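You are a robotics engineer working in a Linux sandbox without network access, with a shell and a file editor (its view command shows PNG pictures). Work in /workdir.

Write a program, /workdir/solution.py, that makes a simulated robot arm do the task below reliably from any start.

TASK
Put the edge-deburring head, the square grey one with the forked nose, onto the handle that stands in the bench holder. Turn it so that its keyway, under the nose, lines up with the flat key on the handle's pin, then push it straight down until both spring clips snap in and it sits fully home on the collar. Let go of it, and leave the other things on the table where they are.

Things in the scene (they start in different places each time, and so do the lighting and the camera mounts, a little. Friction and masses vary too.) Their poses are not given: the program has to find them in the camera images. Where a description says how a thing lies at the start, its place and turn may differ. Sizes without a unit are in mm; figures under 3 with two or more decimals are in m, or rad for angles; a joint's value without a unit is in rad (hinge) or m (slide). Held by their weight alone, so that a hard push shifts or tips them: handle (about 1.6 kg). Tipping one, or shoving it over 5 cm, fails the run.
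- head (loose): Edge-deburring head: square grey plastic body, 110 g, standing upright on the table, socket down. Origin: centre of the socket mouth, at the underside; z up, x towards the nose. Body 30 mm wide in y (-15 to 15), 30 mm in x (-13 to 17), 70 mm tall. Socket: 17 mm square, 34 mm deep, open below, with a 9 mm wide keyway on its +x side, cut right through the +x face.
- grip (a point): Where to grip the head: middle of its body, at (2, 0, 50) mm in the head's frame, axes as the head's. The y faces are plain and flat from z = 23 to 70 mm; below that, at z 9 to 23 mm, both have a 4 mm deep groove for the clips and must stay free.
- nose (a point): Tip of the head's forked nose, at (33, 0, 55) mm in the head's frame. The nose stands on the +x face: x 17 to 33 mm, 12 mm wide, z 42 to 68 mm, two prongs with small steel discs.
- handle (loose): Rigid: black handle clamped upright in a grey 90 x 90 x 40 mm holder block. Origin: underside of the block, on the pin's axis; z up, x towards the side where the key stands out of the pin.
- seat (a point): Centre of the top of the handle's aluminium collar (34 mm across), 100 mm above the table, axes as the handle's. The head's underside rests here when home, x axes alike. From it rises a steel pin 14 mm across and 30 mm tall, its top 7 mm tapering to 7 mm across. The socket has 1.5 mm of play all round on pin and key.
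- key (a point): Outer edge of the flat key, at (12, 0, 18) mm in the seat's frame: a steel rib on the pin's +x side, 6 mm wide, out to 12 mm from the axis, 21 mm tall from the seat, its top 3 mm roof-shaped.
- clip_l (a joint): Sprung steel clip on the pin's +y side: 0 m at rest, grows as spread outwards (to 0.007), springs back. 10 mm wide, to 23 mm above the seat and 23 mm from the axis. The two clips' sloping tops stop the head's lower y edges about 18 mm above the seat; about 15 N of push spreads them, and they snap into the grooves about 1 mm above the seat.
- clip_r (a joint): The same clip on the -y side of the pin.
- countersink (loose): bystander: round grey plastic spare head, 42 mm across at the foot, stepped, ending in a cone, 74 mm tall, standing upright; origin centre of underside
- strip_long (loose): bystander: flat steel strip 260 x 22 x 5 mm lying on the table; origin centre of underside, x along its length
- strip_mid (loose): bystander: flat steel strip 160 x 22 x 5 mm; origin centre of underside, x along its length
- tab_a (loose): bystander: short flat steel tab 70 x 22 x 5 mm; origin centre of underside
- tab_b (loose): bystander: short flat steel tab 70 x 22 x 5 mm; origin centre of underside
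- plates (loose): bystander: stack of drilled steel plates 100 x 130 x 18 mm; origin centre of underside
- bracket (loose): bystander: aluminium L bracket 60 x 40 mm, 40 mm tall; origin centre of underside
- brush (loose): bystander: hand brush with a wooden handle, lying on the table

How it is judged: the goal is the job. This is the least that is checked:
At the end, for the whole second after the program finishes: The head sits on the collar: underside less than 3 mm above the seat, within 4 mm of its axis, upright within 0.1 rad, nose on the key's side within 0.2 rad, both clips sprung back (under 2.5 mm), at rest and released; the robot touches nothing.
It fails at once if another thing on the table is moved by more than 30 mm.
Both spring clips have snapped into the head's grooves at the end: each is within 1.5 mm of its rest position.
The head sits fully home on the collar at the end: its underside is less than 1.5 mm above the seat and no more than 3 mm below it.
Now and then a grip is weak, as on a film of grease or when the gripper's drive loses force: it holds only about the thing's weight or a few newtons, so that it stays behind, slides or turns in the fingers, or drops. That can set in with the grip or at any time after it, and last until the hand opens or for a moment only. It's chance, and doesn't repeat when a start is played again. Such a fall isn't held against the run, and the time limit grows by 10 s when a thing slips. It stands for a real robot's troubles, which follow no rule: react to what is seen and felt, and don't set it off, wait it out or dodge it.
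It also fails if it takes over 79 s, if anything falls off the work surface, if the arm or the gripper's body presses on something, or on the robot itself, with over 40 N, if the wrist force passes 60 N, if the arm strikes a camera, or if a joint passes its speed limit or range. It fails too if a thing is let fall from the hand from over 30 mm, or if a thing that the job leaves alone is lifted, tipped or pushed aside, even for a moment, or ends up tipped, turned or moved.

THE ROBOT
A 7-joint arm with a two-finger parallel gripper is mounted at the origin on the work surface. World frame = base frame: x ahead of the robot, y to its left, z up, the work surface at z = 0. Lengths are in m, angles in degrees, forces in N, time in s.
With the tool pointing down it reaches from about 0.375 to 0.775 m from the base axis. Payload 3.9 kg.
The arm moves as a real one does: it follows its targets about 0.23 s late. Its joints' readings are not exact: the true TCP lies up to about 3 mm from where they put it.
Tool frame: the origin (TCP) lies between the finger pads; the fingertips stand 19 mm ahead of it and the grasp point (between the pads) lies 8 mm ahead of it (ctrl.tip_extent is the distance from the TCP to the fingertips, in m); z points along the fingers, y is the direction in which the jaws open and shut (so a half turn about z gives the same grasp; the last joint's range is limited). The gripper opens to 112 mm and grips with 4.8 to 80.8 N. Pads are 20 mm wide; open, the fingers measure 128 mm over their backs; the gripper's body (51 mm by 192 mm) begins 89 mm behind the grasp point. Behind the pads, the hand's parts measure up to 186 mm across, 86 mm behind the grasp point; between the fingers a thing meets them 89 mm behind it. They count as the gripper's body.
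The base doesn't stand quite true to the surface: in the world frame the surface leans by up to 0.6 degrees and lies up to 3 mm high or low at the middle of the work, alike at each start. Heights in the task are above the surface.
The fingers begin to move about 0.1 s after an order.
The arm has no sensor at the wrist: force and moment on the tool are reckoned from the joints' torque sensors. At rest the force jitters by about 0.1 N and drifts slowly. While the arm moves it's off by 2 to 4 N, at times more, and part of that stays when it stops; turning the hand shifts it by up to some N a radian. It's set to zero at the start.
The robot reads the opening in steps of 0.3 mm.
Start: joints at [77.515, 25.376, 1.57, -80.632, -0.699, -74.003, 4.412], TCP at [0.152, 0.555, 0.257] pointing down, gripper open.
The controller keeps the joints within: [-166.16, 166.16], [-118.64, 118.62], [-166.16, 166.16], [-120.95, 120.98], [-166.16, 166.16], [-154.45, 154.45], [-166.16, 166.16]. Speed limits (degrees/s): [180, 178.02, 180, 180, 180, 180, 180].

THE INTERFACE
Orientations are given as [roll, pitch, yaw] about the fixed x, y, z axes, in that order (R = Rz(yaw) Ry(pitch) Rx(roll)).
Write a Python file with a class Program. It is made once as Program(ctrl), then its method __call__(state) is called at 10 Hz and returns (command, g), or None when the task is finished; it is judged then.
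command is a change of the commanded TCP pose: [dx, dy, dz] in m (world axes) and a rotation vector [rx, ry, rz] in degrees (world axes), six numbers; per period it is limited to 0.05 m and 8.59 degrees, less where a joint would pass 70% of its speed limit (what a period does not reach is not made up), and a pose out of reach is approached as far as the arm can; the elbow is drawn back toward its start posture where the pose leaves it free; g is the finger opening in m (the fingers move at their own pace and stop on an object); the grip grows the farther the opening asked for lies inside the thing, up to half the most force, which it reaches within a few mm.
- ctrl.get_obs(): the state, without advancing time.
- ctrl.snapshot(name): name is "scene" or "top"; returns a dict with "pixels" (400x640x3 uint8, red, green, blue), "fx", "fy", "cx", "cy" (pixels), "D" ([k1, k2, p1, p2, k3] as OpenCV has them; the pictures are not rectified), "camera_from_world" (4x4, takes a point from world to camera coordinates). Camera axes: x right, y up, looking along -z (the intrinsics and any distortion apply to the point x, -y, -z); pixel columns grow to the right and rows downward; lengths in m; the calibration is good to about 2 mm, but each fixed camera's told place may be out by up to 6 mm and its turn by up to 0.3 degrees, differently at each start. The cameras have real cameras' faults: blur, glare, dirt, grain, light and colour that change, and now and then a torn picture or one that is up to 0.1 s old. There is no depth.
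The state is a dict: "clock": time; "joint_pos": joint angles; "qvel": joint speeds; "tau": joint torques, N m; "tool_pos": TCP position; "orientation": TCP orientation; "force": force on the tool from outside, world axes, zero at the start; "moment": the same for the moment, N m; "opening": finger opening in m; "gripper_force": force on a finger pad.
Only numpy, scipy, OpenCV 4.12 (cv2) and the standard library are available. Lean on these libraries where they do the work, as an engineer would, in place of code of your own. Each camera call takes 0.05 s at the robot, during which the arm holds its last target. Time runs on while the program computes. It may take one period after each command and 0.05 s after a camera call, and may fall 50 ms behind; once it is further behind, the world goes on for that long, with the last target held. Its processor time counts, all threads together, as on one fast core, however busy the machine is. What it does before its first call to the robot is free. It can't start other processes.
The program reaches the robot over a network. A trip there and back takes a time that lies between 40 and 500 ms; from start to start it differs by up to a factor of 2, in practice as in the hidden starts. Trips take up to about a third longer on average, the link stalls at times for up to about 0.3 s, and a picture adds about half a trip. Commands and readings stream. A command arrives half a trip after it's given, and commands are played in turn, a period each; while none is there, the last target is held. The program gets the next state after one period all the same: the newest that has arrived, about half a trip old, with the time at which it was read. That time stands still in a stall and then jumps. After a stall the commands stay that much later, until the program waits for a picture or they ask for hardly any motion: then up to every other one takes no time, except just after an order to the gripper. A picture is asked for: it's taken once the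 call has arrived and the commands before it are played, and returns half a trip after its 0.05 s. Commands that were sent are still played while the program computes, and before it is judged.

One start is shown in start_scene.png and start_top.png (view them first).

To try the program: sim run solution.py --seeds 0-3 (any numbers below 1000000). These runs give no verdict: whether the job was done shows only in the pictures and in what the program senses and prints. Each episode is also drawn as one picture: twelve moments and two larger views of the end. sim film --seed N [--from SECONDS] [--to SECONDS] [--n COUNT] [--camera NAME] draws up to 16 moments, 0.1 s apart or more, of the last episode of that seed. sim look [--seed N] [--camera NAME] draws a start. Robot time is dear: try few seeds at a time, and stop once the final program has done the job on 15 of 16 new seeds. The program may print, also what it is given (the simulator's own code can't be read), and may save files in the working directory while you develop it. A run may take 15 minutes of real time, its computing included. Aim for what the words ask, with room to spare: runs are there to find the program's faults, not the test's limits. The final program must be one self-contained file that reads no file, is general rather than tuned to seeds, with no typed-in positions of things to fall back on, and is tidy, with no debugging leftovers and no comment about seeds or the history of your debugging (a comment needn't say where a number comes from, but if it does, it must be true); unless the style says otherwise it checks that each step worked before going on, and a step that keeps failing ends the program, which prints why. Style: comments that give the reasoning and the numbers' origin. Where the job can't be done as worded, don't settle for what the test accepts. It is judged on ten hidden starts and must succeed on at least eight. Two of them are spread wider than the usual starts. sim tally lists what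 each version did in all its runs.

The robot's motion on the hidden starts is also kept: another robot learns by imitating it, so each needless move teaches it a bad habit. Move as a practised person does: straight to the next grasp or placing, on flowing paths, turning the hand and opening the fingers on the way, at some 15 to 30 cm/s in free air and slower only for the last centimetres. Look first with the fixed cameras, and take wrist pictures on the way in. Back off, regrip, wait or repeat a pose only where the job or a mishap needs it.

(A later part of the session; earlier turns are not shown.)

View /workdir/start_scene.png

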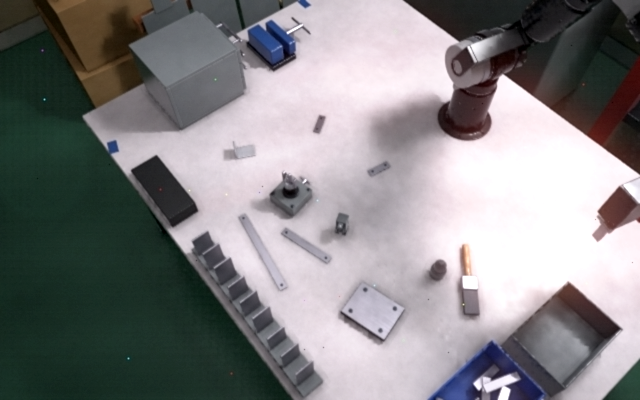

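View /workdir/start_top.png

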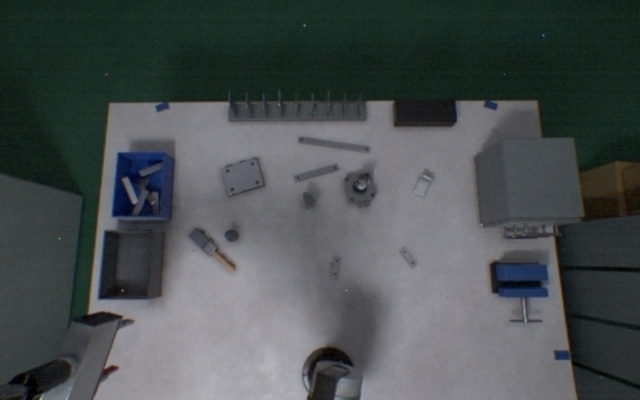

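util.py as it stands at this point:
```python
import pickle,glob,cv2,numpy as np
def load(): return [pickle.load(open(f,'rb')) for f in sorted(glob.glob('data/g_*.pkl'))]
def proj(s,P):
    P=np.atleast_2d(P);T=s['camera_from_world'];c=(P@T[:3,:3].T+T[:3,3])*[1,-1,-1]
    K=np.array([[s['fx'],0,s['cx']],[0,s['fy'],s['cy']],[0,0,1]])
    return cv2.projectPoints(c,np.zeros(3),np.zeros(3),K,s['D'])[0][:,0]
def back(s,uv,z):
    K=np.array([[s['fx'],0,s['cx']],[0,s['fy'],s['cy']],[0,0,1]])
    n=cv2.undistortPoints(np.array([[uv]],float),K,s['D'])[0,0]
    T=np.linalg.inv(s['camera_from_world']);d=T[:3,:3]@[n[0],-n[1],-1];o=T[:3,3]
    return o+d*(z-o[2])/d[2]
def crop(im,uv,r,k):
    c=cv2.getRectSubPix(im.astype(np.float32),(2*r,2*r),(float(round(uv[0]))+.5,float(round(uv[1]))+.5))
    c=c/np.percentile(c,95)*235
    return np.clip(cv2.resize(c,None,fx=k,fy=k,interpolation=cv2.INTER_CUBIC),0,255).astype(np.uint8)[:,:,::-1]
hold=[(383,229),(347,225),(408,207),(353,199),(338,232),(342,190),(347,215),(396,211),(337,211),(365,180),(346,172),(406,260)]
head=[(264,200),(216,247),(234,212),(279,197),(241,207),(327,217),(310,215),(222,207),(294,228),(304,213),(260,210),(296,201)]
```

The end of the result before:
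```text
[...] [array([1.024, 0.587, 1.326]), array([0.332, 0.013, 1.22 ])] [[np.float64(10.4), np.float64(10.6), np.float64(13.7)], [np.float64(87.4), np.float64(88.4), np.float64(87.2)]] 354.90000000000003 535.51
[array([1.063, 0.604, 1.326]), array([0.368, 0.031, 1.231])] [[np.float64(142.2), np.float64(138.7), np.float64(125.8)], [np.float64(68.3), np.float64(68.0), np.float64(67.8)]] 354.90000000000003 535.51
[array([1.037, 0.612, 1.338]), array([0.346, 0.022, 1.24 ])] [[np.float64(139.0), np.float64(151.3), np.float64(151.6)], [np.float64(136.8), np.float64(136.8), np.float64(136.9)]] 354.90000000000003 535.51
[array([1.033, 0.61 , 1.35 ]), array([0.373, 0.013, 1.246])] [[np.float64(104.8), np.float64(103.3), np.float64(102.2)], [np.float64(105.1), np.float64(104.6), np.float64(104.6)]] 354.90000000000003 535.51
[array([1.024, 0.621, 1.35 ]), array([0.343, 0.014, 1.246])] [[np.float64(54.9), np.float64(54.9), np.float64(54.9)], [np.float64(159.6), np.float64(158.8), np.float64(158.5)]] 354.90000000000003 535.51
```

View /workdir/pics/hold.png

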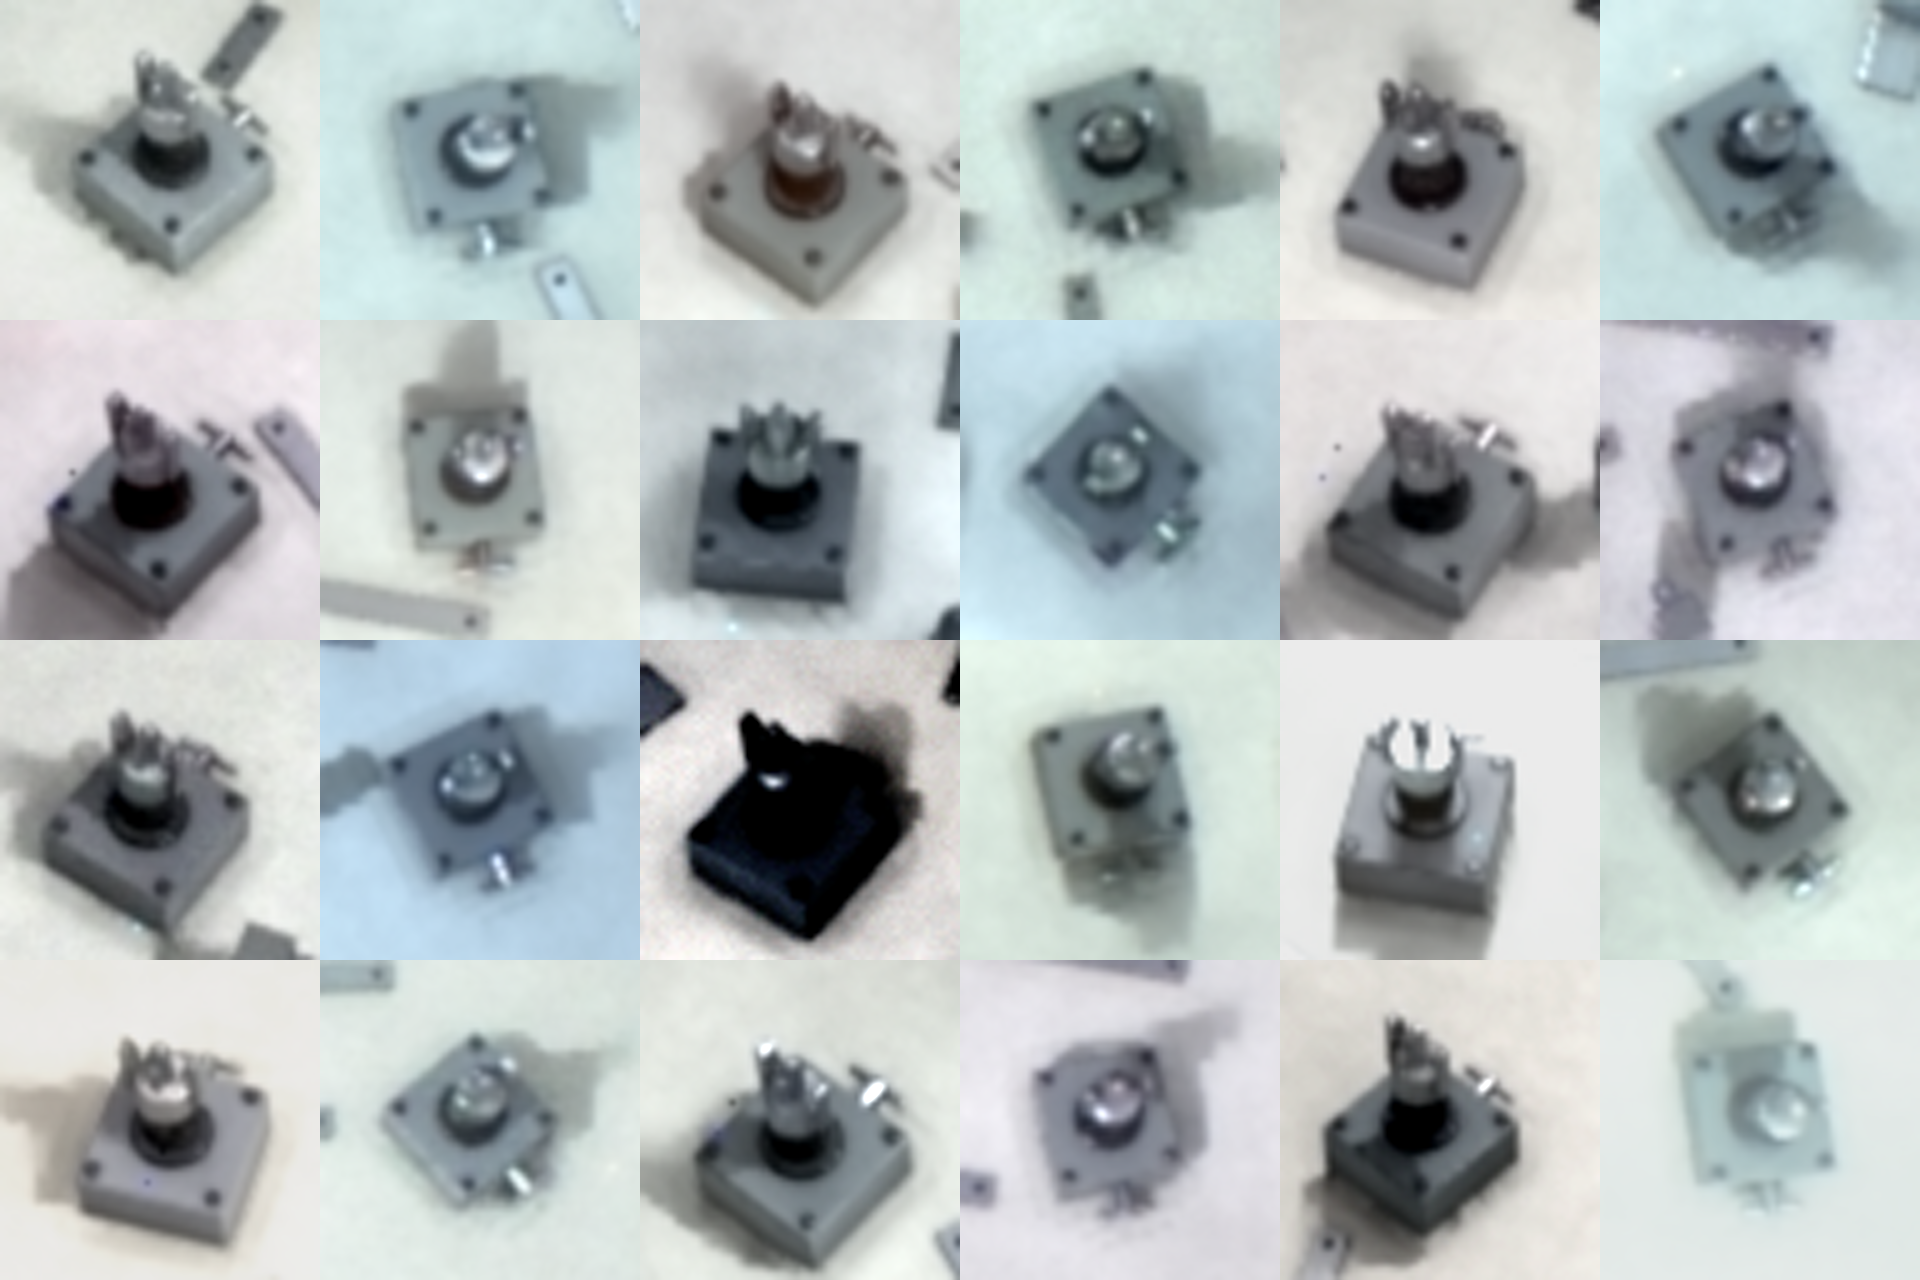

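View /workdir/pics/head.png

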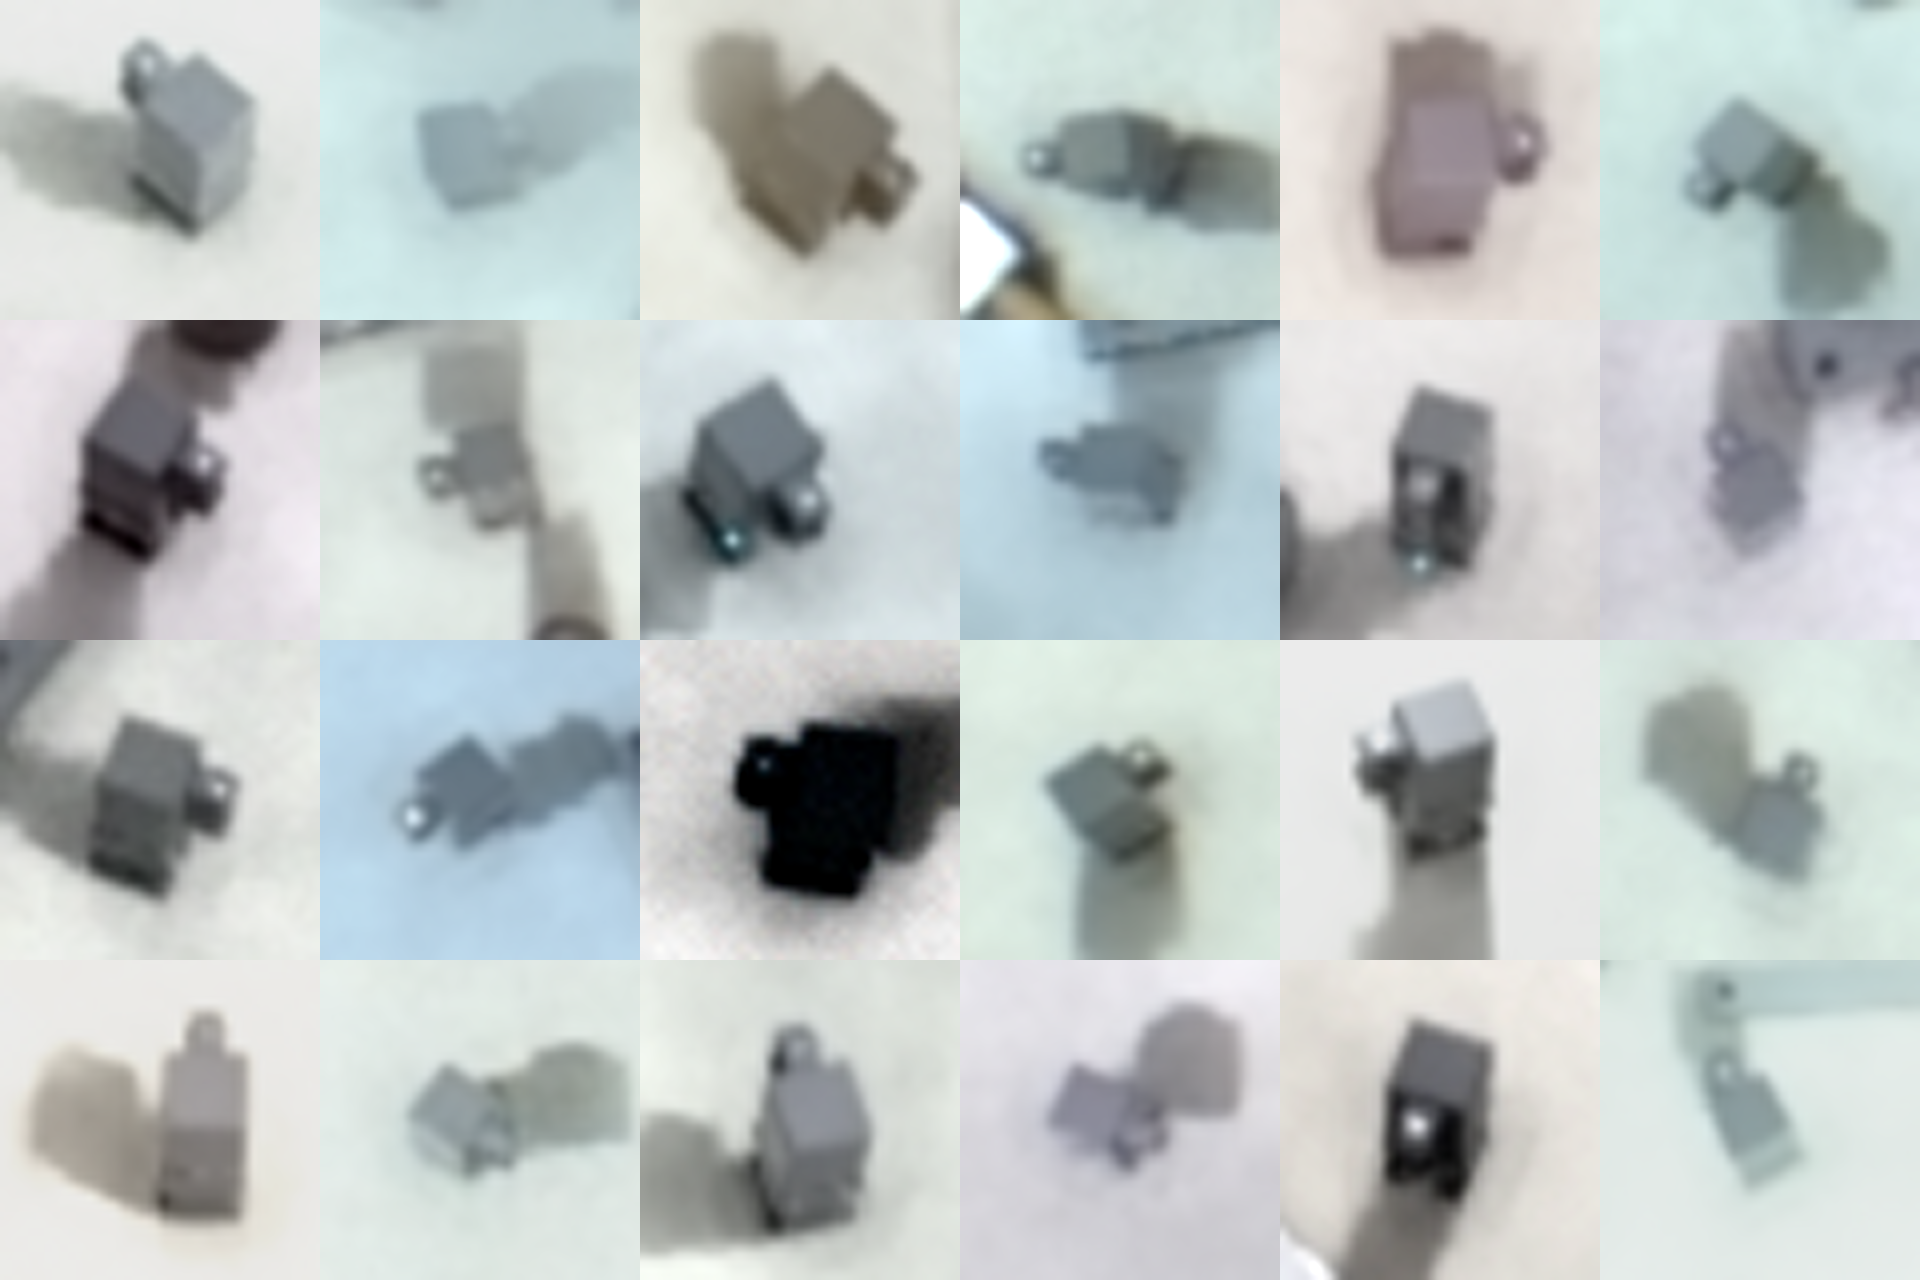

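```bash
cd /workdir; sim film --seed 6 --n 1 --camera scene; sim look --seed 6; ls pics; python3 -c "
import cv2,glob
for f in glob.glob('pics/*'): print(f,cv2.imread(f).shape)"
```

```text
picture: /workdir/pics/part_0_6.png
picture: /workdir/pics/look_3.png
all_scene.png
all_top.png
head.png
hold.png
look_1.png
look_3.png
part_0_6.png
pics/hold.png (1280, 1920, 3)
pics/part_0_6.png (450, 1200, 3)
pics/all_top.png (1600, 1920, 3)
pics/look_3.png (400, 640, 3)
pics/head.png (1280, 1920, 3)
pics/look_1.png (400, 640, 3)
pics/all_scene.png (1600, 1920, 3)
```

View /workdir/pics/part_0_6.png

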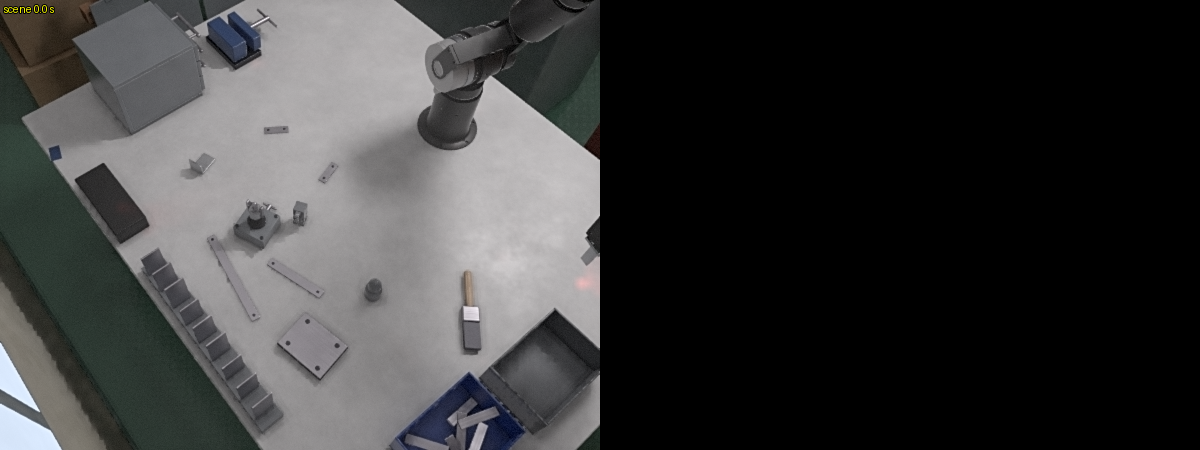

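```bash
cd /workdir; cat > vis.py <<'E'
import cv2
import numpy as np
from scipy import ndimage
from scipy.spatial.transform import Rotation

cv2.setNumThreads(1)
MM = 1e-3


def rot_z(angle):
    c, s = np.cos(angle), np.sin(angle)
    return np.array([[c, -s, 0], [s, c, 0], [0, 0, 1.0]])


def wrap(angle):
    return (angle + np.pi) % (2 * np.pi) - np.pi


# ------------------------------------------------------------------ models
def prism(outline, z0, z1, top, sides):
    n = len(outline)
    lo, hi = np.c_[outline, np.full(n, z0)], np.c_[outline, np.full(n, z1)]
    faces = [(hi, top), (lo[::-1], top)]
    for i in range(n):
        j = (i + 1) % n
        faces.append((np.array([lo[i], lo[j], hi[j], hi[i]]), sides[i * len(sides) // n]))
    return faces


def box(x0, x1, y0, y1, z0, z1, name, plain=False):
    sides = [name] if plain else [name + s for s in (" -y", " +x", " +y", " -x")]
    return prism([(x0, y0), (x1, y0), (x1, y1), (x0, y1)], z0, z1, name, sides)


def circle(radius, x=0, y=0, n=16):
    a = np.arange(n) * 2 * np.pi / n
    return np.c_[x + radius * np.cos(a), y + radius * np.sin(a)]


def disc(radius, x, y, z, name):
    return [(np.c_[circle(radius, x, y, 10), np.full(10, z)], name)]


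def cylinder(radius, z0, z1, name, side=None):
    return prism(circle(radius), z0, z1, name, [side or name])


class Model:
    def __init__(self, tree, tones, casters, centre, reach):
        self.points, self.faces, self.names = [], [], ["table", "shadow"]
        self.tree = self._index(tree)
        self.points = np.array(self.points) * MM
        corners = np.array([self.points[a:a + 3] for a, _, _ in self.faces])
        self.normals = np.cross(corners[:, 1] - corners[:, 0], corners[:, 2] - corners[:, 1])
        self.offsets = (self.normals * corners[:, 0]).sum(1)
        tones = {"table": 1.0, "shadow": 0.75, **tones}
        self.tones = np.array([tones[n.split()[0]] for n in self.names])
        self.casters = [np.unique(np.vstack([f[0] for f in c]), axis=0) * MM for c in casters]
        self.centre, self.reach = np.array(centre) * MM, reach * MM

    def _index(self, node):
        if isinstance(node, tuple):
            axis, value, below, above = node
            return "xyz".index(axis), value * MM, self._index(below), self._index(above)
        first = len(self.faces)
        for corners, name in node:
            if name not in self.names:
                self.names.append(name)
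            self.faces.append((len(self.points), len(self.points) + len(corners), self.names.index(name)))
            self.points.extend(corners)
        return list(range(first, len(self.faces)))

    def visible(self, eye):
        facing = self.normals @ eye > self.offsets

        def walk(node):
            if isinstance(node, list):
                return [self.faces[i] for i in node if facing[i]]
            axis, value, below, above = node
            far, near = (below, above) if eye[axis] > value else (above, below)
            return walk(far) + walk(near)
        return walk(self.tree)


def head_model(gap0=50, gap1=60, dr=3.5, dx=27):
    body = box(-13, 17, -15, 15, 0, 70, "body")
    marks = [(np.array([(17, -4.5, 0), (17, 4.5, 0), (17, 4.5, 34), (17, -4.5, 34)]), "slot key")]
    for s in (1, -1):
        marks.append((np.array([(17, 15 * s, 9), (-13, 15 * s, 9), (-13, 15 * s, 23), (17, 15 * s, 23)])[::s], "body groove"))
    outline = [(17, -6), (27, -6), (31.2, -4.2), (33, 0), (31.2, 4.2), (27, 6), (17, 6)]
    lower = prism(outline, 42, gap0, "body low", ["body nose"])
    upper = prism(outline, gap1, 68, "body", ["body nose"])
    nose = lower + upper + disc(dr, dx, 0, 68, "steel")
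    return Model(("x", 17, body + marks, nose), dict(body=0.5, slot=0.3, steel=0.7),
                 [body, lower + upper], (5, 0, 35), 46)


def holder_model(b=34, br=4.5, fr=22, fz=46, hr=15, cz=86, sx=66, sz=22, sw=20, sr=6):
    block = box(-45, 45, -45, 45, 0, 40, "block")
    bolts = [f for x in (-b, b) for y in (-b, b) for f in disc(br, x, y, 41, "black bolt")]
    flange = cylinder(fr, 40, fz, "black flange")
    grip = cylinder(hr, fz, cz, "black")
    collar = prism(circle(17), cz, 100, "steel seat", ["steel a", "steel b", "steel c", "steel d"])
    pin = cylinder(7, 100, 123, "steel pin") + cylinder(4.5, 123, 130, "steel tip")
    key = box(7, 12, -3, 3, 100, 120, "steel key", True)
    clips = [box(-5, 5, y, y + 5, 92, 123, "steel clip%d" % y, True) for y in (-21, 16)]
    screw = box(-sx - 3, -sx + 3, -sw, sw, sz - 3, sz + 3, "block bar", True) + box(-sx - 6, -45, -sr, sr, sz - 4, sz + 4, "steel screw", True)
    top = ("y", -16, clips[0], ("y", 16, ("x", 7, pin, key), clips[1]))
    return Model(("x", -45, screw, ("z", 100, block + bolts + flange + grip + collar, top)),
                 dict(block=0.5, black=0.15, steel=0.6), [block, grip + collar, pin], (0, 0, 45), 92)


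def countersink_model(r1=21, z1=12, r2=17, z2=45, r3=12, z3=60, r4=6):
    sides = ["body a", "body b", "body c", "body d"]
    steps = [prism(circle(r), z0, z, "body", sides) for r, z0, z in ((r1, 0, z1), (r2, z1, z2), (r3, z2, z3), (r4, z3, 72))]
    return Model(sum(steps, []), dict(body=0.5), steps, (0, 0, 35), 46)


HEAD, HOLDER, COUNTERSINK = head_model(), holder_model(), countersink_model()


# ------------------------------------------------------------------ views
class View:
    def __init__(self, shots):
        shot = shots[0]
        self.grey = np.mean([s["pixels"].mean(axis=2, dtype=np.float32) for s in shots], axis=0)
        world_to_cam = np.diag([1.0, -1.0, -1.0]) @ shot["camera_from_world"][:3]
        self.R, self.t = world_to_cam[:, :3], world_to_cam[:, 3]
        self.eye = -self.R.T @ self.t
        self.focal = np.array([shot["fx"], shot["fy"]])
        self.middle = np.array([shot["cx"], shot["cy"]])
        self.D = shot["D"]
        self.shift = np.zeros(2)
        self.blur = 0.8
        table = cv2.morphologyEx(cv2.GaussianBlur(self.grey, (0, 0), 1.5), cv2.MORPH_CLOSE, np.ones((55, 55), np.uint8))
        self.tone = self.grey / np.maximum(cv2.blur(table, (25, 25)), 2.0)

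    def project(self, points):
        c = points @ self.R.T + self.t
        xy = c[..., :2] / c[..., 2:]
        r2 = (xy ** 2).sum(-1, keepdims=True)
        return xy * (1 + r2 * (self.D[0] + r2 * (self.D[1] + r2 * self.D[4]))) * self.focal + self.middle + self.shift

    def window(self, centre, reach):
        half = int(reach * self.focal[0] / np.linalg.norm(centre - self.eye)) + 3
        u, v = np.round(self.project(centre)).astype(int)
        return u - half, v - half, 2 * half + 1

    def cut(self, image, window):
        u, v, n = window
        return cv2.getRectSubPix(image, (n, n), (u + (n - 1) / 2, v + (n - 1) / 2))

    def paint(self, model, position, R, window, fine, light=None):
        u, v, n = window
        labels = np.zeros((n * fine, n * fine), np.uint8)

        def raster(points):
            return np.round(((self.project(points) - (u, v) + 0.5) * fine - 0.5) * 16).astype(np.int32)
        if light is not None:
            for caster in model.casters:
                p = caster @ R.T + position
                p = p + p[:, 2:] * (light[0], light[1], -1)
                cv2.fillConvexPoly(labels, cv2.convexHull(raster(p)), 1, shift=4)
        corners = raster(model.points @ R.T + position)
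        for a, b, label in model.visible(R.T @ (self.eye - position)):
            cv2.fillConvexPoly(labels, corners[a:b], label, shift=4)
        return labels

    def shade(self, labels, tones, n):
        image = cv2.resize(tones.astype(np.float32)[labels], (n, n), interpolation=cv2.INTER_AREA)
        return cv2.GaussianBlur(image, (0, 0), self.blur)

    def match(self, model, position, rotations, offsets, light=None):
        """NCC"""
        centre = position + rotations[0] @ model.centre * ((0, 0, 1) if len(rotations) > 1 else 1)
        u, v, n = window = self.window(centre, model.reach)
        template = np.mean([self.shade(self.paint(model, position, R, window, 2, light), model.tones, n) for R in rotations], axis=0)
        template -= template.mean()
        steps = (self.project(centre + offsets) - self.project(centre)).astype(np.float32)
        m = int(np.abs(steps).max()) + 2
        image = self.cut(self.tone, (u - m, v - m, n + 2 * m))
        cov = cv2.matchTemplate(image, template, cv2.TM_CCORR) / n ** 2
        inner = np.s_[n // 2:-(n // 2), n // 2:-(n // 2)]
        var = (cv2.blur(image ** 2, (n, n)) - cv2.blur(image, (n, n)) ** 2)[inner]
        score = cov / template.std() / np.sqrt(np.maximum(var, 0) + 0.05 ** 2)
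        return cv2.remap(score, steps + m, None, cv2.INTER_LINEAR)


def grid(half, step):
    a = np.arange(-half, half + step / 2, step)
    x, y = np.meshgrid(a, a, indexing="ij")
    return np.dstack([x, y, 0 * x])


class Patch:
    FINE = 4

    def __init__(self, view, model, centre):
        self.view, self.model = view, model
        self.window = view.window(centre, model.reach + 0.008)
        n = self.n = self.window[2]
        self.seen = view.cut(view.tone, self.window).ravel()
        cell = np.arange(n * self.FINE) // self.FINE
        self.cell = ((cell[:, None] * n + cell) * len(model.names)).ravel()
        self.ramp = np.mgrid[-1:1:n * 1j, -1:1:n * 1j].reshape(2, -1).T
        self.trust = np.ones(n * n)

    def paint(self, position, R, light):
        return self.view.paint(self.model, position, R, self.window, self.FINE, light)

    def solve(self, position, R, light, rounds=2):
        n, k = self.n, len(self.model.names)
        cover = np.bincount(self.cell + self.paint(position, R, light).ravel(), minlength=n * n * k)
        cover = cv2.GaussianBlur(cover.reshape(n, n, k).astype(np.float32) / self.FINE ** 2, (0, 0), self.view.blur)
        solid = cover[..., 2:].sum(2)
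        halo = cv2.GaussianBlur(solid, (0, 0), 3.0)
        self.near = (np.clip(halo * 8, 0.1, 1)).ravel()
        free = (1 - solid).reshape(-1, 1)
        self.basis = np.c_[cover.reshape(-1, k), free * self.ramp, free * halo.reshape(-1, 1)]
        prior = np.r_[self.model.tones, 0, 0, 0]
        stiff = np.r_[np.full(k, 0.1), 1, 1, 1]
        self.ridge = np.diag(stiff)
        for _ in range(rounds):
            weighted = self.basis.T * (self.near * self.trust)
            self.tones = np.linalg.solve(weighted @ self.basis + self.ridge, weighted @ self.seen + stiff * prior)
            self.error = self.seen - self.basis @ self.tones
            self.noise = max(np.sqrt(np.average(self.error ** 2, weights=self.near * self.trust)), 0.012)
            self.trust = 1 / (1 + (self.error / (2.5 * self.noise)) ** 2)
        self.solid = solid

    def draw(self, position, R, light):
        return self.view.shade(self.paint(position, R, light), self.tones[:len(self.model.names)], self.n).ravel()

    def misfit(self):
        spread = np.average((self.seen - np.average(self.seen, weights=self.near)) ** 2, weights=self.near)
        return np.average(np.log1p(self.error ** 2 / (0.04 * spread)), weights=self.near) * 0.04


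def fit(views, model, place, start, steps, sigma, rounds=6):
    """place(params, i) -> position, R, light"""
    x, steps = np.array(start, float), np.array(steps, float)
    patches = []
    for i, view in enumerate(views):
        position, R, _ = place(x, i)
        patches.append(Patch(view, model, position + R @ model.centre))
    stiff = 1 / (np.array(sigma) / steps) ** 2
    for _ in range(rounds):
        H, g = np.diag(stiff), stiff * (start - x) / steps
        for i, p in enumerate(patches):
            p.solve(*place(x, i))
            J = np.array([p.draw(*place(x + d, i)) - p.draw(*place(x - d, i)) for d in np.diag(steps)]).T / 2
            w = p.near * p.trust
            weighted = p.basis.T * w
            J = J - p.basis @ np.linalg.solve(weighted @ p.basis + p.ridge, weighted @ J)
            w = w / p.noise ** 2 / 8
            H += (J.T * w) @ J
            g += (J.T * w) @ p.error
        step = np.linalg.solve(H, g)
        x += np.clip(1.3 * step, -3, 3) * steps
        if np.abs(step).max() < 0.1:
            break
    for i, p in enumerate(patches):
        p.solve(*place(x, i))
    return x, patches, np.sqrt(np.diag(np.linalg.inv(H))) * steps


def candidates(views, model, count, slack):
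    tile, step = 0.15, 0.003
    offsets = grid(tile / 2, step)[:-1, :-1]
    turns = [rot_z(a) for a in np.arange(4) * 0.4 * np.pi]
    xs, ys = np.arange(0.3, 0.8, tile), np.arange(-0.45, 0.5, tile)
    score = 0
    for view in views:
        s = np.block([[view.match(model, np.array([x, y, 0]), turns, offsets) for y in ys] for x in xs])
        score = score + ndimage.maximum_filter(s, 2 * round(slack / step) + 1) + 0.1 * s
    peaks = np.argwhere(score == ndimage.maximum_filter(score, 15))
    peaks = peaks[np.argsort(-score[tuple(peaks.T)])]
    return [(np.array([xs[0] - tile / 2 + i * step, ys[0] - tile / 2 + j * step, 0]), score[i, j]) for i, j in peaks[:count]]
E
cat > t1.py <<'E'
from util import *
import vis,time
from vis import *
for k,d in enumerate(load()):
    t=time.process_time()
    V=[View(d[n][:1]) for n in('scene','top')]
    t1=time.process_time()
    a=candidates(V,HOLDER,3,.006);b=candidates(V,HEAD,8,.006)
    H=back(d['top'][0],hold[k],.05);h=back(d['top'][0],head[k],.04)
    print(k,round(t1-t,2),round(time.process_time()-t1,2),[(round(np.linalg.norm((p-H)[:2])*1e3),round(float(s),2)) for p,s in a],'|',[(round(np.linalg.norm((p-h)[:2])*1e3),round(float(s),2)) for p,s in b])
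E
export OPENBLAS_NUM_THREADS=1; python3 t1.py
```

```text
0 0.04 0.39 [(7, 1.69), (553, 1.28), (525, 1.21)] | [(118, 1.68), (3, 1.6), (291, 1.58), (311, 1.33), (519, 1.32), (160, 1.07), (202, 1.01), (400, 0.99)]
1 0.03 0.37 [(3, 1.87), (348, 1.3), (312, 1.3)] | [(285, 1.81), (4, 1.51), (732, 1.46), (105, 1.24), (453, 1.2), (360, 1.19), (415, 1.19), (418, 1.14)]
2 0.03 0.38 [(4, 1.87), (368, 1.32), (583, 1.3)] | [(250, 1.82), (8, 1.56), (441, 1.46), (712, 1.39), (645, 1.28), (365, 1.2), (605, 1.19), (148, 1.11)]
3 0.03 0.41 [(12, 1.75), (262, 1.27), (231, 1.12)] | [(84, 1.74), (512, 1.54), (11, 1.48), (323, 1.34), (249, 1.21), (476, 1.15), (323, 1.02), (260, 0.99)]
4 0.03 0.39 [(12, 1.92), (366, 1.26), (313, 1.24)] | [(217, 1.86), (12, 1.51), (403, 1.47), (607, 1.42), (201, 1.35), (612, 1.11), (197, 1.09), (337, 1.0)]
5 0.03 0.39 [(9, 1.68), (349, 1.39), (245, 1.32)] | [(274, 1.9), (315, 1.5), (2, 1.37), (513, 1.28), (155, 1.24), (448, 1.15), (297, 1.03), (142, 1.01)]
6 0.03 0.41 [(10, 1.81), (384, 1.52), (319, 1.2)] | [(287, 1.74), (179, 1.53), (388, 1.51), (429, 1.49), (5, 1.49), (401, 1.48), (300, 1.2), (140, 1.03)]
7 0.03 0.37 [(3, 1.8), (356, 1.49), (584, 1.47)] | [(275, 1.84), (6, 1.68), (732, 1.65), (627, 1.44), (134, 1.32), (429, 1.24), (346, 1.18), (182, 1.17)]
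8 0.03 0.38 [(14, 1.8), (329, 1.38), (168, 1.28)] | [(164, 1.85), (5, 1.57), (387, 1.31), (152, 1.22), (301, 1.08), (493, 1.01), (277, 0.82), (317, 0.79)]
9 0.03 0.35 [(4, 1.88), (236, 1.4), (411, 1.31)] | [(221, 1.73), (455, 1.55), (4, 1.49), (165, 1.42), (356, 1.4), (405, 1.33), (247, 1.13), (122, 1.06)]
10 0.02 0.38 [(9, 1.86), (271, 1.31), (565, 1.29)] | [(128, 1.77), (6, 1.44), (603, 1.42), (272, 1.25), (288, 1.22), (139, 1.17), (214, 1.04), (335, 1.02)]
11 0.03 0.41 [(11, 1.87), (574, 1.29), (286, 1.2)] | [(186, 1.87), (6, 1.57), (478, 1.39), (385, 1.35), (365, 1.19), (409, 1.18), (302, 0.95), (328, 0.92)]
```

```bash
cd /workdir; cat >> vis.py <<'E'


def best_turns(views, model, position, light, count, turns, half, slack):
    step = 0.0015
    offsets = grid(half, step)
    found = []
    for yaw in np.arange(turns) * 2 * np.pi / turns:
        maps = [v.match(model, position, [rot_z(yaw)], offsets, light) for v in views]
        total = sum(ndimage.maximum_filter(m, 2 * round(slack / step) + 1) for m in maps)
        at = np.unravel_index(total.argmax(), total.shape)
        near = np.abs(offsets - offsets[at]).max(2) <= slack + step / 2
        spots = [position + offsets[near][m[near].argmax()] for m in maps]
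        found.append((total[at], yaw, spots))
    peaks = [f for i, f in enumerate(found) if f[0] >= max(found[i - 1][0], found[(i + 1) % turns][0])]
    return sorted(peaks, key=lambda f: -f[0])[:count]


def fit_standing(views, model, yaw, spots, light, light_sigma, slack, rounds=6):
    mean = np.mean(spots, axis=0)
    def place(x, i):
        return np.r_[x[:2] + (0.5 - i) * x[3:5], 0], rot_z(x[2]), x[5:7]
    start = np.r_[mean[:2], yaw, (spots[0] - spots[1])[:2], light]
    x, patches, sd = fit(views, model, place, start, [1e-3, 1e-3, 0.04, 2e-3, 2e-3, 0.04, 0.04],
                         [0.02, 0.02, 1, slack, slack, light_sigma, light_sigma], rounds)
    return x, patches, sd


def find_holder(views):
    position = candidates(views, HOLDER, 1, 0.006)[0][0]
    _, yaw, spots = best_turns(views, HOLDER, position, None, 1, 36, 0.018, 0.012)[0]
    patches = [Patch(v, HOLDER, p + HOLDER.centre) for v, p in zip(views, spots)]

    def misfit(yaw, light):
        for p, spot in zip(patches, spots):
            p.trust[:] = 1
            p.solve(spot, rot_z(yaw), light, 1)
        return sum(p.misfit() for p in patches)
    light = min(np.vstack([circle(0.35, n=8), circle(0.7, n=14)]), key=lambda l: misfit(yaw, l))
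    x, patches, sd = fit_standing(views, HOLDER, yaw, spots, light, 0.5, 0.02)
    spots = [np.r_[x[:2] + s * x[3:5], 0] for s in (.5, -.5)]
    q = [misfit(x[2] + k * np.pi / 2, x[5:]) for k in range(4)]
    print(np.round(q,4), end=' ')
    return fit_standing(views, HOLDER, x[2] + np.argmin(q) * np.pi / 2, spots, x[5:], 0.5, 0.02, 3)
E
cat >> util.py <<'E'
def show(patches,size=200):
    o=[]
    for p in patches:
        for a in (p.seen,p.basis@p.tones,p.error*2+.5):
            o.append(cv2.resize(np.clip(a.reshape(p.n,p.n)*235,0,255).astype(np.uint8),(size,size),interpolation=cv2.INTER_CUBIC))
    return np.hstack(o)
E
cat > t2.py <<'E'
from util import *
import vis,time
from vis import *
np.set_printoptions(suppress=True,precision=3,linewidth=200)
o=[];R=[]
for k,d in enumerate(load()):
    t=time.process_time()
    V=[View(d[n][:1]) for n in('scene','top')]
    x,P,sd=find_holder(V);R.append(x)
    u=[1e3,1e3,57.3,1e3,1e3,1,1]
    print(k,round(time.process_time()-t,2),(x*u).round(1),(sd*u).round(2),np.array([p.misfit() for p in P]))
    o.append(show(P,160))
pickle.dump(R,open('data/hold.p','wb'))
cv2.imwrite('pics/fit.png',np.vstack([np.hstack(o[i:i+2]) for i in range(0,12,2)]))
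E
export OPENBLAS_NUM_THREADS=1; python3 t2.py
```

View /workdir/pics/fit.png

```text
[0.07  0.081 0.076 0.08 ] 0 1.35 [ 484.5 -201.1    9.5  -12.8   -1.2    0.3   -0.9] [0.2  0.25 0.36 0.37 0.49 0.02 0.02] [0.031 0.031]
[0.054 0.065 0.06  0.064] 1 1.22 [505.3 -67.5  12.2  -4.3  11.7  -0.2  -0.9] [0.19 0.23 0.31 0.36 0.45 0.01 0.02] [0.024 0.027]
[0.055 0.063 0.06  0.064] 2 1.11 [ 560.7 -265.    31.4    3.7    5.9   -0.5   -0.5] [0.2  0.19 0.35 0.41 0.39 0.02 0.02] [0.022 0.029]
[0.071 0.074 0.06  0.071] 3 1.21 [610.1 -85.9 371.7   3.    1.2   0.9   0.1] [0.23 0.17 0.28 0.45 0.34 0.02 0.01] [0.024 0.032]
[0.056 0.06  0.058 0.06 ] 4 1.14 [482.4 -35.2  44.1  11.9  -2.8   0.5  -0.6] [0.22 0.21 0.29 0.44 0.41 0.03 0.03] [0.026 0.028]
[0.095 0.097 0.088 0.093] 5 1.21 [635.1 -67.3 380.4   9.7   4.    0.9  -0.1] [0.33 0.3  0.47 0.65 0.56 0.03 0.02] [0.033 0.044]
[0.066 0.075 0.072 0.076] 6 1.2 [525.6 -74.8  19.6   3.9  -3.5   0.2  -0.8] [0.2  0.26 0.33 0.39 0.51 0.02 0.02] [0.03  0.028]
[0.045 0.05  0.046 0.051] 7 1.19 [ 588.1 -225.6   17.7   -3.7    5.6   -0.9   -0.4] [0.17 0.15 0.25 0.33 0.29 0.02 0.01] [0.02  0.021]
[0.069 0.068 0.063 0.068] 8 1.27 [556.4 -62.4 398.9   7.9   1.    0.6   0.5] [0.28 0.26 0.35 0.55 0.5  0.02 0.02] [0.03  0.029]
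[0.063 0.063 0.064 0.06 ] 9 1.21 [ 662.6 -141.9  397.5   -5.8    7.4    0.4   -0.9] [0.2  0.22 0.33 0.39 0.44 0.02 0.02] [0.026 0.029]
[0.059 0.072 0.07  0.072] 10 1.14 [672.7 -77.7  14.5   5.1   9.    0.6  -0.6] [0.2  0.22 0.32 0.39 0.42 0.02 0.02] [0.029 0.027]
[0.062 0.063 0.055 0.062] 11 1.14 [ 405.  -277.8  370.6    4.    -3.5    0.7    0.1] [0.21 0.22 0.33 0.42 0.39 0.02 0.02] [0.022 0.03 ]
```

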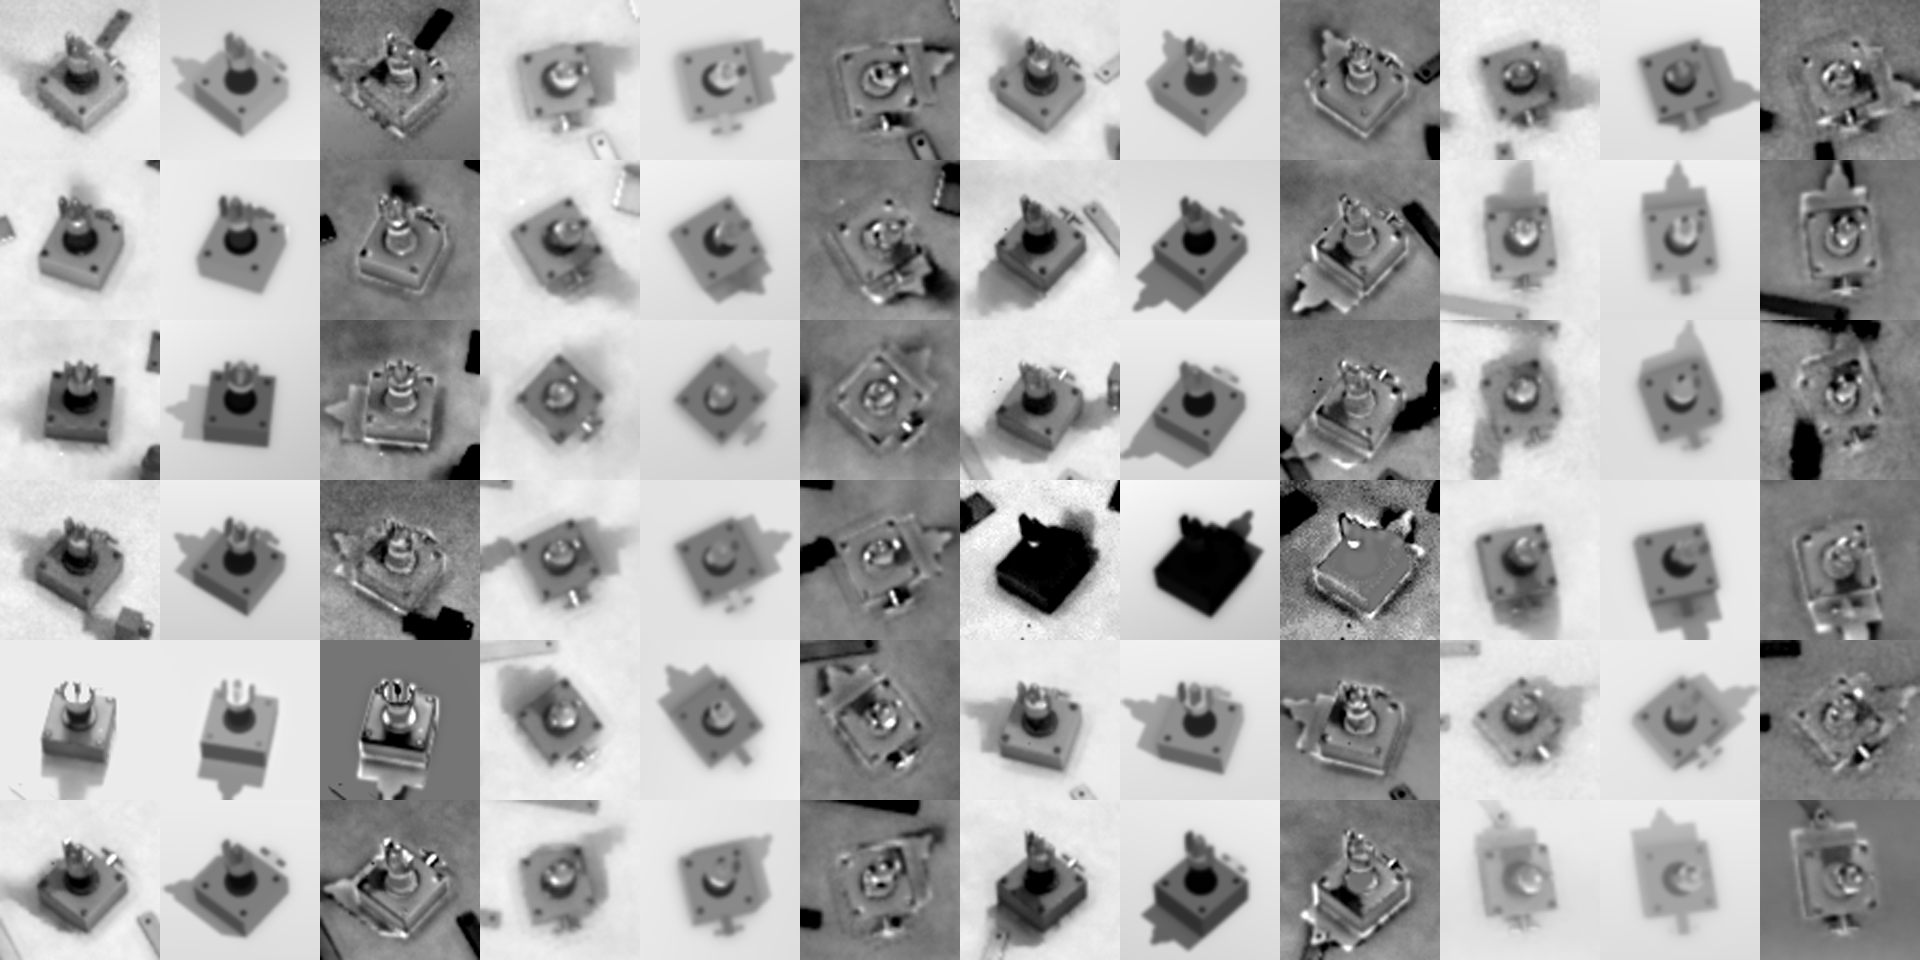

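```bash
cd /workdir; cat > t3.py <<'E'
from util import *
from vis import *
D=load();R=pickle.load(open('data/hold.p','rb'))
R[9][2]+=np.pi/2*0; 
for x in R: x[2]=(x[2]+.3)%(np.pi/2)-.3
pickle.dump(R,open('data/hold.p','wb'))
rows=[]
for i,n in enumerate(('scene','top')):
  row=[]
  for z in (.02,.04,.1,.12):
    acc=[]
    for d,x in zip(D,R):
        v=View(d[n]);g=grid(.09,.0004)@rot_z(x[2]).T+np.r_[x[:2]+(.5-i)*x[3:5],z]
        acc.append(cv2.remap(v.tone,v.project(g).astype(np.float32),None,cv2.INTER_CUBIC))
    row.append(np.clip(np.mean(acc,0)*240,0,255)[::-1,::-1])
  rows.append(np.hstack(row))
cv2.imwrite('pics/fit.png',np.vstack(rows))
E
python3 t3.py
```

View /workdir/pics/fit.png

```text
[ WARN:0@7.051] global loadsave.cpp:1063 imwrite_ Unsupported depth image for selected encoder is fallbacked to CV_8U.
```

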